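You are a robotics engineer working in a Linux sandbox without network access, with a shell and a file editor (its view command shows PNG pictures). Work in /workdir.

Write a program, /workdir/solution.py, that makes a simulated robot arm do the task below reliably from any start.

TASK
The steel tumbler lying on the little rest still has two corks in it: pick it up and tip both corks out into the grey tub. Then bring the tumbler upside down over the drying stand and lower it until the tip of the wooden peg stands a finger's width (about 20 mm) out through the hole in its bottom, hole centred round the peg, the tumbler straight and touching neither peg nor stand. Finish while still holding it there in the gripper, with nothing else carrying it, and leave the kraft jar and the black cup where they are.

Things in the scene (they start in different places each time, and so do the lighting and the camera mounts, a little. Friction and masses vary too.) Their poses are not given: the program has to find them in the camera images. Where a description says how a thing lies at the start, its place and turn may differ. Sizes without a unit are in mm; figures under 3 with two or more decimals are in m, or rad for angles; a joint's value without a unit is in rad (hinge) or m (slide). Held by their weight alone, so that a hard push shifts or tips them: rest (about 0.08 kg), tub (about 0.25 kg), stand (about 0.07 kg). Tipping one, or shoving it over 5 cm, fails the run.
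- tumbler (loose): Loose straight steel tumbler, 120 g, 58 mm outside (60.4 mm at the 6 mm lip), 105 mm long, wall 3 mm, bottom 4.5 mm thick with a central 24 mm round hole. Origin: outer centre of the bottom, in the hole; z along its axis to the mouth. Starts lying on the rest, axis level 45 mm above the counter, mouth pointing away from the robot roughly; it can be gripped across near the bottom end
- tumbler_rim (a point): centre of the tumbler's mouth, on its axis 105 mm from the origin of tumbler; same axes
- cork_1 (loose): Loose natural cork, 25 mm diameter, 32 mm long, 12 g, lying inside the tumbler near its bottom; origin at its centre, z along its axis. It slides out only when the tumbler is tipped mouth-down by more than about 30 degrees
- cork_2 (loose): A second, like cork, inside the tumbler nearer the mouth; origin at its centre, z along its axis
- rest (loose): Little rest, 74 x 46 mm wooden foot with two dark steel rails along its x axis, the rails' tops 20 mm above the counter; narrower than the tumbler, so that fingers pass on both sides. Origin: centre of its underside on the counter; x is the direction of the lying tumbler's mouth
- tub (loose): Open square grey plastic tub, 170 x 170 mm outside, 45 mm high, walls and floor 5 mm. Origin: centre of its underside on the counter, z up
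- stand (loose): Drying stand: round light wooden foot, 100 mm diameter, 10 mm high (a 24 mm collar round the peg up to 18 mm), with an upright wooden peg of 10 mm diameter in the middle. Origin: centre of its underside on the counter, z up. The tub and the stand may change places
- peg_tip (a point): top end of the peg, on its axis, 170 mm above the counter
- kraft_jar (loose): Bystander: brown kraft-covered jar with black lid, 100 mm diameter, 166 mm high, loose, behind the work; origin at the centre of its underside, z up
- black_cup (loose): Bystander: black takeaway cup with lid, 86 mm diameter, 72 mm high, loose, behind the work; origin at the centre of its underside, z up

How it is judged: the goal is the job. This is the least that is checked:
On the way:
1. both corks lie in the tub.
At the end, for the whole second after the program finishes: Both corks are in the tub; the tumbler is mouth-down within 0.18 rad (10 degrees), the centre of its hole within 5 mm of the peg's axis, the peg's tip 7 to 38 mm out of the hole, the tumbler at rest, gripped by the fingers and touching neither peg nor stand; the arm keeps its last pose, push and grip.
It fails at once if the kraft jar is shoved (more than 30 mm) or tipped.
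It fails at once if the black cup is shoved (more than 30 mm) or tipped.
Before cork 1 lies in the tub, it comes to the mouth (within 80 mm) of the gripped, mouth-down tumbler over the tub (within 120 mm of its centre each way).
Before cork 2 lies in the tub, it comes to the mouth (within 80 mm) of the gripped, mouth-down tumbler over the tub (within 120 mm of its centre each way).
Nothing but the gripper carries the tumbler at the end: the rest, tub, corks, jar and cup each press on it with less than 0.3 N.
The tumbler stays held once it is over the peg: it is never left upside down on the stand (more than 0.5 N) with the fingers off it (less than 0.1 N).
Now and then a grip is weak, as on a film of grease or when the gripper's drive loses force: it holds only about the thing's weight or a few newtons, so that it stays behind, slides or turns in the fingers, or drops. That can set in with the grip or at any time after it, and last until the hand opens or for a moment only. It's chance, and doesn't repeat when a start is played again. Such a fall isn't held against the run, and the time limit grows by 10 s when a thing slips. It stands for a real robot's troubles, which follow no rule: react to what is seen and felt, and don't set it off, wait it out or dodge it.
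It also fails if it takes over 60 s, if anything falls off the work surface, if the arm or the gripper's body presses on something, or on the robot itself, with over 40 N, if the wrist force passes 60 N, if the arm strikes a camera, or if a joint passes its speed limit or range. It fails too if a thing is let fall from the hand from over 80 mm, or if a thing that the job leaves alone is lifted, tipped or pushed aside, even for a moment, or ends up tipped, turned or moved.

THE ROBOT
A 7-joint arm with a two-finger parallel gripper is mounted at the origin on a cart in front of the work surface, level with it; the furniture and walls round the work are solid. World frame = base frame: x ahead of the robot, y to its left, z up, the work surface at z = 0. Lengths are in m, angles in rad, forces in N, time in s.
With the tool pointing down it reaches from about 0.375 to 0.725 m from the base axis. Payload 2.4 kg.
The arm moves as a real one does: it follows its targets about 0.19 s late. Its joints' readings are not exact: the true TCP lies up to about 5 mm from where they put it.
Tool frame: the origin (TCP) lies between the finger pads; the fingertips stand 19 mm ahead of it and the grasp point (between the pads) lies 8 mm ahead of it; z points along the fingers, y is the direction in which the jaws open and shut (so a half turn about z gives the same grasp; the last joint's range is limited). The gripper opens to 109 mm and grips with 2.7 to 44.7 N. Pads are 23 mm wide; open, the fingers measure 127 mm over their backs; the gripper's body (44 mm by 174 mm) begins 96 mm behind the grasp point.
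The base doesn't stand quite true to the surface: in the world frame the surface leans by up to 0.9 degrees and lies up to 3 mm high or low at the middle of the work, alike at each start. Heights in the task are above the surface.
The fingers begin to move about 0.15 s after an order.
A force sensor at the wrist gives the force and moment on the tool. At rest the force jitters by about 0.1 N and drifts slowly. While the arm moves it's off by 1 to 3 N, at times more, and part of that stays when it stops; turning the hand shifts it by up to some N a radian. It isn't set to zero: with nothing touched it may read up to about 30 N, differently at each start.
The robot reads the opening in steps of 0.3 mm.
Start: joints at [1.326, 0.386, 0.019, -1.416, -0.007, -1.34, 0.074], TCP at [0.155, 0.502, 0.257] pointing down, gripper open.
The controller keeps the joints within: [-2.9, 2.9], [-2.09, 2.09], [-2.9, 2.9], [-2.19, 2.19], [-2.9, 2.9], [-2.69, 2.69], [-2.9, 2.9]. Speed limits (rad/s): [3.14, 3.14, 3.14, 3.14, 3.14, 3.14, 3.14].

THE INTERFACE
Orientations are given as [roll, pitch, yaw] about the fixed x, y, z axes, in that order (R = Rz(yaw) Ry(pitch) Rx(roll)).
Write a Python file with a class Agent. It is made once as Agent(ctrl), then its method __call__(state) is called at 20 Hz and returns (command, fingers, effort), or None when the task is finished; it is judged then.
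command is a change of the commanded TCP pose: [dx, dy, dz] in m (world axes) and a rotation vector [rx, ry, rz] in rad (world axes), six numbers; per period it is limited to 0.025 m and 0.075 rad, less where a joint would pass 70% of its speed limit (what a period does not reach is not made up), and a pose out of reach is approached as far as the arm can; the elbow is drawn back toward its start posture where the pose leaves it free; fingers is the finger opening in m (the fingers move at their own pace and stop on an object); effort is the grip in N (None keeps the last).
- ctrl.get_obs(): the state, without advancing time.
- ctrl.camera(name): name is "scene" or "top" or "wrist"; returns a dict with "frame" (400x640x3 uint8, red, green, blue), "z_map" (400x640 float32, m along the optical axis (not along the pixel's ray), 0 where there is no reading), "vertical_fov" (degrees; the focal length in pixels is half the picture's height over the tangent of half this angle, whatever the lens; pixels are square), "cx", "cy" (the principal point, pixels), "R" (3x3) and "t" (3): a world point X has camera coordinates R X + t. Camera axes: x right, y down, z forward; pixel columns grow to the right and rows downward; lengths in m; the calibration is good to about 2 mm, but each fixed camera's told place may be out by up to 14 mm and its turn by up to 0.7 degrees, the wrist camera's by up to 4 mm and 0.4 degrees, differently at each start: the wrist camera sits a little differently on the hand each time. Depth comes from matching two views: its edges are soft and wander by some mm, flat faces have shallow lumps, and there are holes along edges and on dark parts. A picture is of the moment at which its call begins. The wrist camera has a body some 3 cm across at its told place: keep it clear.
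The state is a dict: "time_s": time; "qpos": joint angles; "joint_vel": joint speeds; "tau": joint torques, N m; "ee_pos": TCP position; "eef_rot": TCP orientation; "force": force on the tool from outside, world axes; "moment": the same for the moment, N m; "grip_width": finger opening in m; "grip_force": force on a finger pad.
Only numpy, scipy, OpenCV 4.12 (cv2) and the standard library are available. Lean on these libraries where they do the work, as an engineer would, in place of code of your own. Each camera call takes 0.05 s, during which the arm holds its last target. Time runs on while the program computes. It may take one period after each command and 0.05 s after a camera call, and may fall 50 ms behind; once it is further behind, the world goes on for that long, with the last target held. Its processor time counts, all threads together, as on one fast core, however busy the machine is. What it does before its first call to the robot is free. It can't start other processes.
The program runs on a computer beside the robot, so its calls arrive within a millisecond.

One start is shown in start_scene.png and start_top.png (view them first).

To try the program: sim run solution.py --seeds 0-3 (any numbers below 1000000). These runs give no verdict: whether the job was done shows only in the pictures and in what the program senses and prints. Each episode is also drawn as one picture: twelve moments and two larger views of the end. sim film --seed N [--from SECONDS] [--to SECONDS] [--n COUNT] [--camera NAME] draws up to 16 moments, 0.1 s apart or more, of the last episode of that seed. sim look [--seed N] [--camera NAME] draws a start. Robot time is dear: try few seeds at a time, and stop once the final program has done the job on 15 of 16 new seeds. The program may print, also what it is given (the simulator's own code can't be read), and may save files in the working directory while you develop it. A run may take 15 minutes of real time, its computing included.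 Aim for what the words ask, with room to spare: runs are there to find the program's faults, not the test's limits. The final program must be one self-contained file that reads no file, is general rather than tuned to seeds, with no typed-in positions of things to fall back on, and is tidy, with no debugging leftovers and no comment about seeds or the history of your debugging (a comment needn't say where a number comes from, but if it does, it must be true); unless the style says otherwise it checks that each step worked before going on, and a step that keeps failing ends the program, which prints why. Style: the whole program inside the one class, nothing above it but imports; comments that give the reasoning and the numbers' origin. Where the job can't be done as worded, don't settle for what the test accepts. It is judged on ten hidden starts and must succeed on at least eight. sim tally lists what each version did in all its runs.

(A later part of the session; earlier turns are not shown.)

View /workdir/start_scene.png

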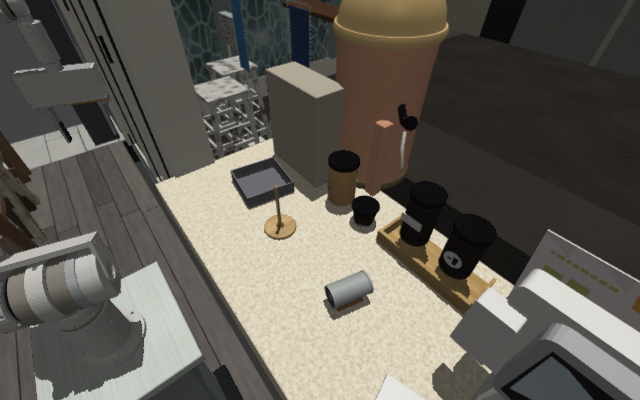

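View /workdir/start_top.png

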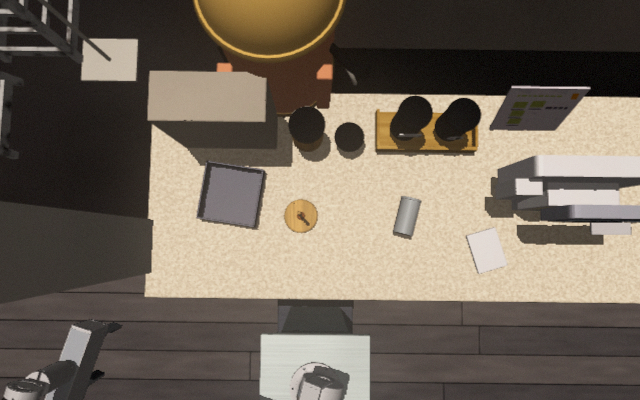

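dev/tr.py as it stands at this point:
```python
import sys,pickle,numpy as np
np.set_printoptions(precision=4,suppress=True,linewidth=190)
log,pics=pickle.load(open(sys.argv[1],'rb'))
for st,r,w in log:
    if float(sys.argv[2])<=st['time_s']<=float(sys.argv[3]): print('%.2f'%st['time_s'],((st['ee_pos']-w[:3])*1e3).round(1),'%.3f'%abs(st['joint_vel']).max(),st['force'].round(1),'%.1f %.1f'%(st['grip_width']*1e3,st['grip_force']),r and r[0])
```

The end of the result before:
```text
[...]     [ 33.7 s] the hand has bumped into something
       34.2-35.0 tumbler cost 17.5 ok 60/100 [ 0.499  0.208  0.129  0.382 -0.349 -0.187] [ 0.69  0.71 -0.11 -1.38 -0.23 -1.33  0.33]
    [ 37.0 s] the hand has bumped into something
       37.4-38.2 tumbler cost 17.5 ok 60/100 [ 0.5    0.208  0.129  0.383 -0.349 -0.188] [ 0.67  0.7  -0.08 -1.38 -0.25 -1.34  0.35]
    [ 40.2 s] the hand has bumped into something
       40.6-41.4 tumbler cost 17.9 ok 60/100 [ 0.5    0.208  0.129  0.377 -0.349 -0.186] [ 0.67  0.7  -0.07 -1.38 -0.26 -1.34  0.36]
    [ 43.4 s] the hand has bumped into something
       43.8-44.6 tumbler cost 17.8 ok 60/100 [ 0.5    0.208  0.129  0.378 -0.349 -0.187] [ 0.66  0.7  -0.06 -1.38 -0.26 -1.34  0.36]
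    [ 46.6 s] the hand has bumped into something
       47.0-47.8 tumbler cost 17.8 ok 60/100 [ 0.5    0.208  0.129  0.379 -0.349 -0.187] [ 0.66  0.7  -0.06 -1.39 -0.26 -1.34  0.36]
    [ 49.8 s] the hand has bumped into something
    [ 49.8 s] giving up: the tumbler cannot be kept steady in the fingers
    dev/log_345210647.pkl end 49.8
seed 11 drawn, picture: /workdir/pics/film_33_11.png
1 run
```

```bash
cd /workdir; echo natural; python3 dev/tr.py dev/log_629101431.pkl 9.4 11.2; echo behind; python3 dev/tr.py dev/log_588811008.pkl 10.3 12.2; echo weak;  python3 - <<'E'
import pickle,numpy as np
np.set_printoptions(precision=3,suppress=True,linewidth=190)
log,_=pickle.load(open('dev/log_53385010.pkl','rb'))
for st,r,w in log[::4]:
    if st['time_s']>19.8: print('%.2f'%st['time_s'],w,st['ee_pos'],st['eef_rot'],st['qpos'])
E
```

View /workdir/pics/film_32_13.png

View /workdir/pics/film_33_11.png

```text
natural
9.44 [-0.3 -0.7 -0.1] 0.050 [-2.1 22.5  6.1] 80.8 0.0 [0. 0. 0. 0. 0. 0.]
9.49 [-0.4 -0.7 -0.4] 0.047 [-2.2 22.4  6.2] 75.0 0.0 [0. 0. 0. 0. 0. 0.]
9.54 [-0.4 -0.6 -0.7] 0.047 [-2.2 21.9  6.2] 68.1 0.0 [0. 0. 0. 0. 0. 0.]
9.59 [-0.5 -0.5 -0.9] 0.048 [-2.7 23.2  7.6] 60.9 20.5 [0. 0. 0. 0. 0. 0.]
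9.64 [-0.4 -0.6 -0.9] 0.043 [-3.1 23.  10.1] 60.7 40.0 [0. 0. 0. 0. 0. 0.]
9.69 [-0.5 -0.6 -0.9] 0.046 [-3.  22.9  9.6] 60.7 40.0 [0. 0. 0. 0. 0. 0.]
9.74 [-0.5 -0.6 -1.8] 0.045 [-2.6 22.9  8.8] 60.7 40.0 [ 0.      0.      0.0009  0.      0.     -0.    ]
9.84 [-0.3 -0.5 -2. ] 0.036 [-1.8 22.4  6.7] 61.5 6.6 [-0.0001 -0.      0.0002  0.      0.0014 -0.    ]
10.03 [-0.1 -0.5 -1.2] 0.012 [-2.2 22.8  6.1] 61.5 4.7 [-0.0001 -0.      0.0002  0.      0.0014  0.    ]
10.08 [ 0.1 -0.5 -1.2] 0.027 [-2.  22.5  5.9] 61.5 4.7 [-0.0001 -0.      0.0002  0.      0.0014 -0.    ]
10.13 [ 0.2 -0.5 -1.2] 0.034 [-1.8 22.4  5.9] 61.5 4.7 [-0.0001 -0.      0.0002  0.      0.0014 -0.    ]
10.18 [ 0.2 -0.5 -1.2] 0.052 [-1.7 22.5  5.5] 61.5 4.7 [-0.0001 -0.      0.0002  0.      0.0014 -0.    ]
10.23 [-0.1 -0.4 -1.3] 0.064 [-1.3 22.6  6. ] 61.5 4.7 [-0.0001 -0.      0.0002  0.      0.0014 -0.    ]
10.28 [-0.4 -0.3 -1.4] 0.062 [-1.9 22.2  6.4] 61.5 4.7 [-0.0001 -0.      0.0002  0.      0.0014 -0.    ]
10.33 [-0.8 -0.3 -1.3] 0.062 [-2.4 22.   5.7] 61.5 4.7 [0. 0. 0. 0. 0. 0.]
10.38 [-1.  -0.3 -1.1] 0.064 [-2.  22.   6.1] 61.5 4.7 [0. 0. 0. 0. 0. 0.]
10.43 [-1.  -0.2 -0.9] 0.058 [-2.4 22.2  5.8] 61.5 4.7 [0. 0. 0. 0. 0. 0.]
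10.48 [-0.9 -0.2 -0.6] 0.052 [-2.1 22.4  6. ] 61.5 4.7 [0. 0. 0. 0. 0. 0.]
10.53 [-0.8 -0.2 -0.4] 0.045 [-2.4 22.6  6.2] 61.5 4.7 [0. 0. 0. 0. 0. 0.]
10.58 [-0.7 -0.2 -0.3] 0.042 [-2.2 22.5  6.1] 61.5 4.7 [0. 0. 0. 0. 0. 0.]
10.63 [-0.7 -0.2 -0.2] 0.040 [-1.9 22.3  6. ] 61.5 4.7 [0. 0. 0. 0. 0. 0.]
10.73 [-0.5 -0.2 -0. ] 0.030 [-2.  22.6  5.1] 60.7 40.0 [0. 0. 0. 0. 0. 0.]
10.78 [-0.4 -0.3 -0. ] 0.027 [-1.9 22.4  4.7] 60.7 40.0 [0. 0. 0. 0. 0. 0.]
10.83 [-0.3 -0.5  0.1] 0.030 [-2.  22.7  4.7] 60.7 40.0 [0. 0. 0. 0. 0. 0.]
10.88 [ 0.  -0.8  0.3] 0.033 [-1.9 22.5  6.2] 63.8 0.0 [0. 0. 0. 0. 0. 0.]
10.93 [ 0.1 -1.1  0.6] 0.030 [-1.8 22.6  6.4] 69.6 0.0 [0. 0. 0. 0. 0. 0.]
10.98 [ 0.3 -1.3  0.8] 0.032 [-1.6 22.7  6.4] 76.5 0.0 [0. 0. 0. 0. 0. 0.]
11.03 [ 0.5 -1.4  0.9] 0.031 [-2.  22.7  6.3] 81.3 0.0 [0. 0. 0. 0. 0. 0.]
11.08 [ 0.6 -1.5  1. ] 0.031 [-2.1 23.1  6.5] 83.1 0.0 [0. 0. 0. 0. 0. 0.]
11.13 [ 1.6 -1.6 -0.9] 0.033 [-1.9 22.5  6.3] 83.6 0.0 [-0.0008  0.      0.002  -0.     -0.0002 -0.    ]
11.18 [ 3.  -1.6 -5. ] 0.031 [-2.1 22.4  6. ] 83.9 0.0 [-0.0015  0.      0.004  -0.     -0.0004 -0.0001]
behind
10.34 [-0.3  0.5 -1.8] 0.089 [ 3.5 17.1  8.5] 60.4 40.0 [0. 0. 0. 0. 0. 0.]
10.39 [-0.4  0.5 -2.6] 0.089 [ 3.8 17.1  8.7] 60.4 40.0 [ 0.     -0.      0.0009  0.      0.      0.    ]
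10.49 [-0.3  0.7 -4. ] 0.069 [ 3.9 17.   8.3] 60.4 40.0 [0.     0.     0.0017 0.     0.     0.    ]
10.54 [-0.2  0.7 -6.3] 0.073 [ 3.6 16.8  8. ] 60.4 40.0 [0.     0.     0.0026 0.     0.     0.    ]
10.59 [-0.3  0.6 -9.3] 0.089 [ 3.6 17.2  7.8] 60.4 40.0 [0.     0.     0.0034 0.     0.     0.    ]
10.64 [-0.1  0.4 -7.5] 0.127 [ 3.8 16.8  9.7] 63.2 0.0 [-0.      0.     -0.0007 -0.0002  0.0023  0.    ]
10.82 [-1.   0.3 -1.6] 0.076 [ 3.5 16.5 10.7] 66.0 0.0 [-0.      0.     -0.0007 -0.0002  0.0023  0.    ]
10.87 [-0.9  0.2 -0.2] 0.077 [ 3.  16.6 10.3] 66.0 0.0 [-0.      0.     -0.0007 -0.0002  0.0023 -0.    ]
10.92 [-0.8  0.1  0.8] 0.090 [ 3.3 16.8 10.4] 66.0 0.0 [-0.      0.     -0.0007 -0.0002  0.0023  0.    ]
10.97 [-0.8 -0.3  1.6] 0.102 [ 3.6 17.2 10.2] 66.0 0.0 [-0.      0.     -0.0007 -0.0002  0.0023 -0.    ]
11.02 [-0.8 -0.8  2.4] 0.111 [ 3.4 16.9  9.8] 66.0 0.0 [-0.      0.     -0.0007 -0.0002  0.0023  0.    ]
11.07 [-0.6 -0.8  3.2] 0.119 [ 3.  16.8  9.7] 66.0 0.0 [-0.      0.     -0.0007 -0.0002  0.0023  0.    ]
11.12 [-0.3 -0.6  3.2] 0.123 [ 3.3 16.7 10.3] 62.7 0.1 [0. 0. 0. 0. 0. 0.]
11.17 [-0.  -0.4  3.2] 0.129 [ 2.9 17.4 12.9] 60.7 40.0 [0. 0. 0. 0. 0. 0.]
11.22 [ 0.5 -0.3  3.1] 0.111 [ 1.6 17.8 15.3] 60.7 40.0 [0. 0. 0. 0. 0. 0.]
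11.27 [ 1.1 -0.2  3.1] 0.100 [ 1.6 17.1 17.1] 60.7 40.0 [0. 0. 0. 0. 0. 0.]
11.32 [ 1.6 -0.2  3.1] 0.092 [ 1.8 16.4 17.5] 60.7 40.0 [0. 0. 0. 0. 0. 0.]
11.37 [ 2.  -0.2  3.1] 0.058 [ 0.8 16.9 19.2] 60.7 40.0 [0. 0. 0. 0. 0. 0.]
11.42 [ 2.2 -0.1  3. ] 0.088 [ 0.7 17.7 21. ] 60.7 40.0 [-0.0018  0.0001 -0.0024  0.0001  0.0047  0.0033]
11.47 [ 2.5 -0.1  3. ] 0.078 [ 0.2 18.1 23.9] 60.7 40.0 [0. 0. 0. 0. 0. 0.]
11.52 [ 2.9 -0.1  2.9] 0.083 [-0.3 17.8 25.9] 60.7 40.0 [0. 0. 0. 0. 0. 0.]
11.57 [ 3.3 -0.   2.9] 0.083 [-0.1 18.  28.2] 60.7 40.0 [0. 0. 0. 0. 0. 0.]
11.62 [3.7 0.  2.9] 0.079 [-0.5 17.7 28.3] 60.7 40.0 [0. 0. 0. 0. 0. 0.]
11.67 [ 3.9 -0.   3. ] 0.075 [-0.6 18.8 28.2] 60.7 40.0 [0. 0. 0. 0. 0. 0.]
11.72 [ 4.  -0.   2.9] 0.075 [-1.  18.6 29. ] 60.7 40.0 [0. 0. 0. 0. 0. 0.]
11.77 [ 4.  -0.   2.9] 0.074 [-0.8 18.5 29.2] 60.7 40.0 [-0.0032  0.     -0.0023  0.0001  0.0053  0.0025]
11.82 [ 4.  -0.   2.9] 0.071 [-0.9 18.8 29.2] 60.7 40.0 [0. 0. 0. 0. 0. 0.]
11.87 [ 4.  -0.   2.9] 0.071 [-0.2 18.8 30.4] 60.7 40.0 [0. 0. 0. 0. 0. 0.]
11.92 [ 3.9 -0.   2.9] 0.072 [ 0.5 19.2 31.4] 60.7 40.0 [0. 0. 0. 0. 0. 0.]
11.97 [ 3.9 -0.1  2.9] 0.068 [ 1.1 19.5 32.1] 60.7 40.0 [0. 0. 0. 0. 0. 0.]
12.02 [ 3.9 -0.1  2.9] 0.066 [ 1.2 19.9 32.5] 60.7 40.0 [0. 0. 0. 0. 0. 0.]
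12.07 [ 3.9 -0.   2.9] 0.068 [ 1.3 19.9 32.7] 60.7 40.0 [0. 0. 0. 0. 0. 0.]
12.12 [ 3.9 -0.1  2.8] 0.068 [ 1.4 19.8 33.1] 60.7 40.0 [-0.0031  0.     -0.0023  0.0014  0.0064  0.0022]
12.17 [ 3.9 -0.1  2.8] 0.067 [ 1.3 19.7 33.1] 60.7 40.0 [0. 0. 0. 0. 0. 0.]
weak
19.85 [ 0.447 -0.353  0.091 -3.192  0.    -0.356] [ 0.447 -0.353  0.09 ] [-3.141  0.356  3.092] [-0.774  0.491  0.057 -1.806  0.352 -0.592  2.196]
20.21 [ 0.447 -0.353  0.097 -3.192  0.    -0.356] [ 0.447 -0.353  0.091] [-3.141  0.356  3.092] [-0.774  0.49   0.057 -1.806  0.349 -0.594  2.199]
20.41 [ 0.447 -0.353  0.136 -3.192  0.    -0.356] [ 0.447 -0.352  0.098] [3.14  0.356 3.092] [-0.773  0.48   0.056 -1.798  0.344 -0.612  2.207]
20.66 [ 0.447 -0.353  0.196 -3.191  0.    -0.356] [ 0.447 -0.353  0.134] [3.14  0.356 3.091] [-0.763  0.432  0.042 -1.755  0.319 -0.699  2.246]
20.86 [ 0.451 -0.331  0.234 -3.109  0.    -0.314] [ 0.448 -0.353  0.187] [-3.141  0.356  3.096] [-0.752  0.372  0.031 -1.68   0.286 -0.829  2.296]
21.11 [ 0.46  -0.279  0.24  -2.904  0.    -0.215] [ 0.447 -0.337  0.23 ] [-3.137  0.315 -3.121] [-0.726  0.329  0.036 -1.602  0.229 -0.979  2.322]
21.31 [ 0.469 -0.229  0.24  -2.662  0.    -0.154] [ 0.457 -0.291  0.24 ] [-3.138  0.233 -2.94 ] [-0.656  0.321  0.08  -1.569  0.154 -1.089  2.298]
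21.56 [ 0.476 -0.188  0.24  -2.403  0.    -0.148] [ 0.469 -0.234  0.242] [-3.14   0.168 -2.687] [-0.579  0.315  0.138 -1.562  0.096 -1.164  2.204]
21.81 [ 0.483 -0.149  0.24  -2.143  0.    -0.148] [ 0.479 -0.186  0.243] [-3.137  0.156 -2.385] [-0.536  0.305  0.2   -1.568  0.083 -1.2    2.01 ]
22.01 [ 0.489 -0.109  0.24  -1.883  0.    -0.148] [ 0.483 -0.157  0.243] [-3.137  0.152 -2.184] [-0.51   0.304  0.237 -1.571  0.076 -1.222  1.875]
22.26 [ 0.496 -0.07   0.24  -1.623  0.    -0.148] [ 0.49  -0.11   0.244] [-3.135  0.15  -1.873] [-0.462  0.306  0.295 -1.567  0.063 -1.257  1.674]
22.46 [ 0.503 -0.031  0.24  -1.363  0.    -0.148] [ 0.496 -0.078  0.244] [-3.132  0.147 -1.662] [-0.422  0.316  0.335 -1.554  0.047 -1.28   1.546]
22.71 [ 0.51   0.009  0.24  -1.103  0.    -0.148] [ 0.505 -0.031  0.244] [-3.131  0.147 -1.352] [-0.357  0.339  0.389 -1.524  0.02  -1.322  1.36 ]
22.91 [ 0.517  0.048  0.24  -0.843  0.    -0.148] [0.511 0.    0.244] [-3.134  0.144 -1.145] [-0.309  0.36   0.425 -1.497 -0.008 -1.354  1.242]
23.16 [ 0.524  0.088  0.24  -0.583  0.    -0.148] [0.519 0.048 0.243] [-3.133  0.143 -0.831] [-0.229  0.399  0.475 -1.445 -0.051 -1.402  1.062]
23.36 [ 0.531  0.127  0.24  -0.323  0.    -0.148] [0.525 0.078 0.244] [-3.136  0.142 -0.627] [-0.176  0.43   0.507 -1.403 -0.088 -1.439  0.943]
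23.61 [ 0.538  0.167  0.24  -0.063  0.    -0.148] [0.532 0.127 0.244] [-3.134  0.143 -0.326] [-0.087  0.478  0.551 -1.335 -0.141 -1.492  0.769]
23.81 [ 0.545  0.206  0.24   0.197  0.    -0.148] [0.54  0.155 0.244] [-3.141  0.139 -0.112] [-0.027  0.519  0.577 -1.276 -0.193 -1.536  0.633]
24.06 [ 0.552  0.248  0.24   0.453  0.    -0.148] [0.546 0.206 0.244] [-3.138  0.141  0.193] [ 0.071  0.577  0.611 -1.187 -0.256 -1.596  0.44 ]
24.26 [ 0.561  0.3    0.24   0.692  0.    -0.148] [0.555 0.237 0.244] [3.139 0.14  0.403] [ 0.14   0.627  0.63  -1.104 -0.316 -1.647  0.292]
24.51 [ 0.569  0.348  0.229  0.877  0.    -0.148] [0.564 0.3   0.244] [-3.141  0.14   0.688] [ 0.268  0.717  0.656 -0.943 -0.399 -1.732  0.098]
24.71 [ 0.572  0.363  0.184  0.935  0.    -0.148] [0.57  0.34  0.233] [-3.141  0.138  0.846] [ 0.353  0.786  0.658 -0.835 -0.451 -1.768 -0.021]
24.96 [ 0.572  0.363  0.129  0.935  0.    -0.148] [0.574 0.362 0.187] [3.14  0.138 0.924] [ 0.395  0.835  0.612 -0.867 -0.452 -1.68  -0.076]
25.16 [ 0.572  0.363  0.103  0.935  0.    -0.148] [0.575 0.363 0.143] [3.14  0.138 0.932] [ 0.402  0.858  0.563 -0.943 -0.432 -1.574 -0.078]
25.41 [ 0.572  0.363  0.102  0.935  0.    -0.148] [0.575 0.362 0.111] [3.14  0.142 0.93 ] [ 0.415  0.878  0.514 -0.988 -0.41  -1.503 -0.081]
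25.61 [ 0.572  0.363  0.102  0.935  0.    -0.148] [0.574 0.36  0.105] [3.141 0.147 0.931] [ 0.427  0.883  0.483 -0.99  -0.391 -1.491 -0.091]
25.86 [ 0.572  0.363  0.102  0.935  0.    -0.148] [0.57  0.364 0.101] [-3.14   0.151  0.938] [ 0.449  0.886  0.45  -0.988 -0.369 -1.484 -0.104]
26.06 [ 0.572  0.363  0.102  0.935  0.    -0.148] [0.569 0.367 0.101] [-3.141  0.151  0.942] [ 0.465  0.887  0.425 -0.982 -0.352 -1.481 -0.114]
26.31 [ 0.572  0.363  0.102  0.935  0.    -0.148] [0.573 0.362 0.102] [3.141 0.149 0.932] [ 0.469  0.888  0.395 -0.975 -0.332 -1.478 -0.126]
26.51 [ 0.572  0.363  0.102  0.935  0.    -0.148] [0.574 0.36  0.102] [-3.142  0.149  0.93 ] [ 0.476  0.889  0.374 -0.97  -0.317 -1.476 -0.134]
26.76 [ 0.572  0.363  0.102  0.935  0.    -0.148] [0.57  0.366 0.102] [-3.14   0.148  0.94 ] [ 0.496  0.889  0.352 -0.966 -0.3   -1.474 -0.144]
26.96 [ 0.572  0.363  0.102  0.935  0.    -0.148] [0.569 0.368 0.102] [-3.137  0.147  0.943] [ 0.503  0.891  0.337 -0.962 -0.287 -1.472 -0.152]
27.21 [ 0.572  0.363  0.102  0.935  0.    -0.148] [0.575 0.357 0.102] [3.138 0.15  0.925] [ 0.502  0.892  0.309 -0.957 -0.275 -1.471 -0.159]
27.41 [ 0.572  0.363  0.102  0.935  0.    -0.148] [0.572 0.363 0.102] [-3.14   0.147  0.933] [ 0.513  0.893  0.3   -0.954 -0.262 -1.47  -0.165]
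27.66 [ 0.572  0.363  0.102  0.935  0.    -0.148] [0.568 0.369 0.102] [-3.137  0.147  0.946] [ 0.528  0.894  0.286 -0.95  -0.251 -1.469 -0.175]
27.86 [ 0.572  0.363  0.102  0.935  0.    -0.148] [0.572 0.363 0.102] [3.141 0.148 0.935] [ 0.528  0.896  0.268 -0.947 -0.242 -1.468 -0.178]
28.11 [ 0.572  0.363  0.102  0.935  0.    -0.148] [0.576 0.357 0.102] [3.138 0.149 0.924] [ 0.526  0.897  0.252 -0.944 -0.233 -1.467 -0.183]
28.31 [ 0.572  0.363  0.102  0.935  0.    -0.148] [0.571 0.364 0.102] [-3.142  0.148  0.936] [ 0.54   0.898  0.244 -0.942 -0.225 -1.467 -0.188]
28.56 [ 0.572  0.363  0.102  0.935  0.    -0.148] [0.571 0.364 0.102] [3.141 0.149 0.937] [ 0.546  0.899  0.232 -0.94  -0.217 -1.466 -0.193]
28.81 [ 0.572  0.363  0.102  0.935  0.    -0.148] [0.573 0.36  0.102] [3.14  0.149 0.931] [ 0.545  0.9    0.22  -0.937 -0.209 -1.466 -0.198]
```

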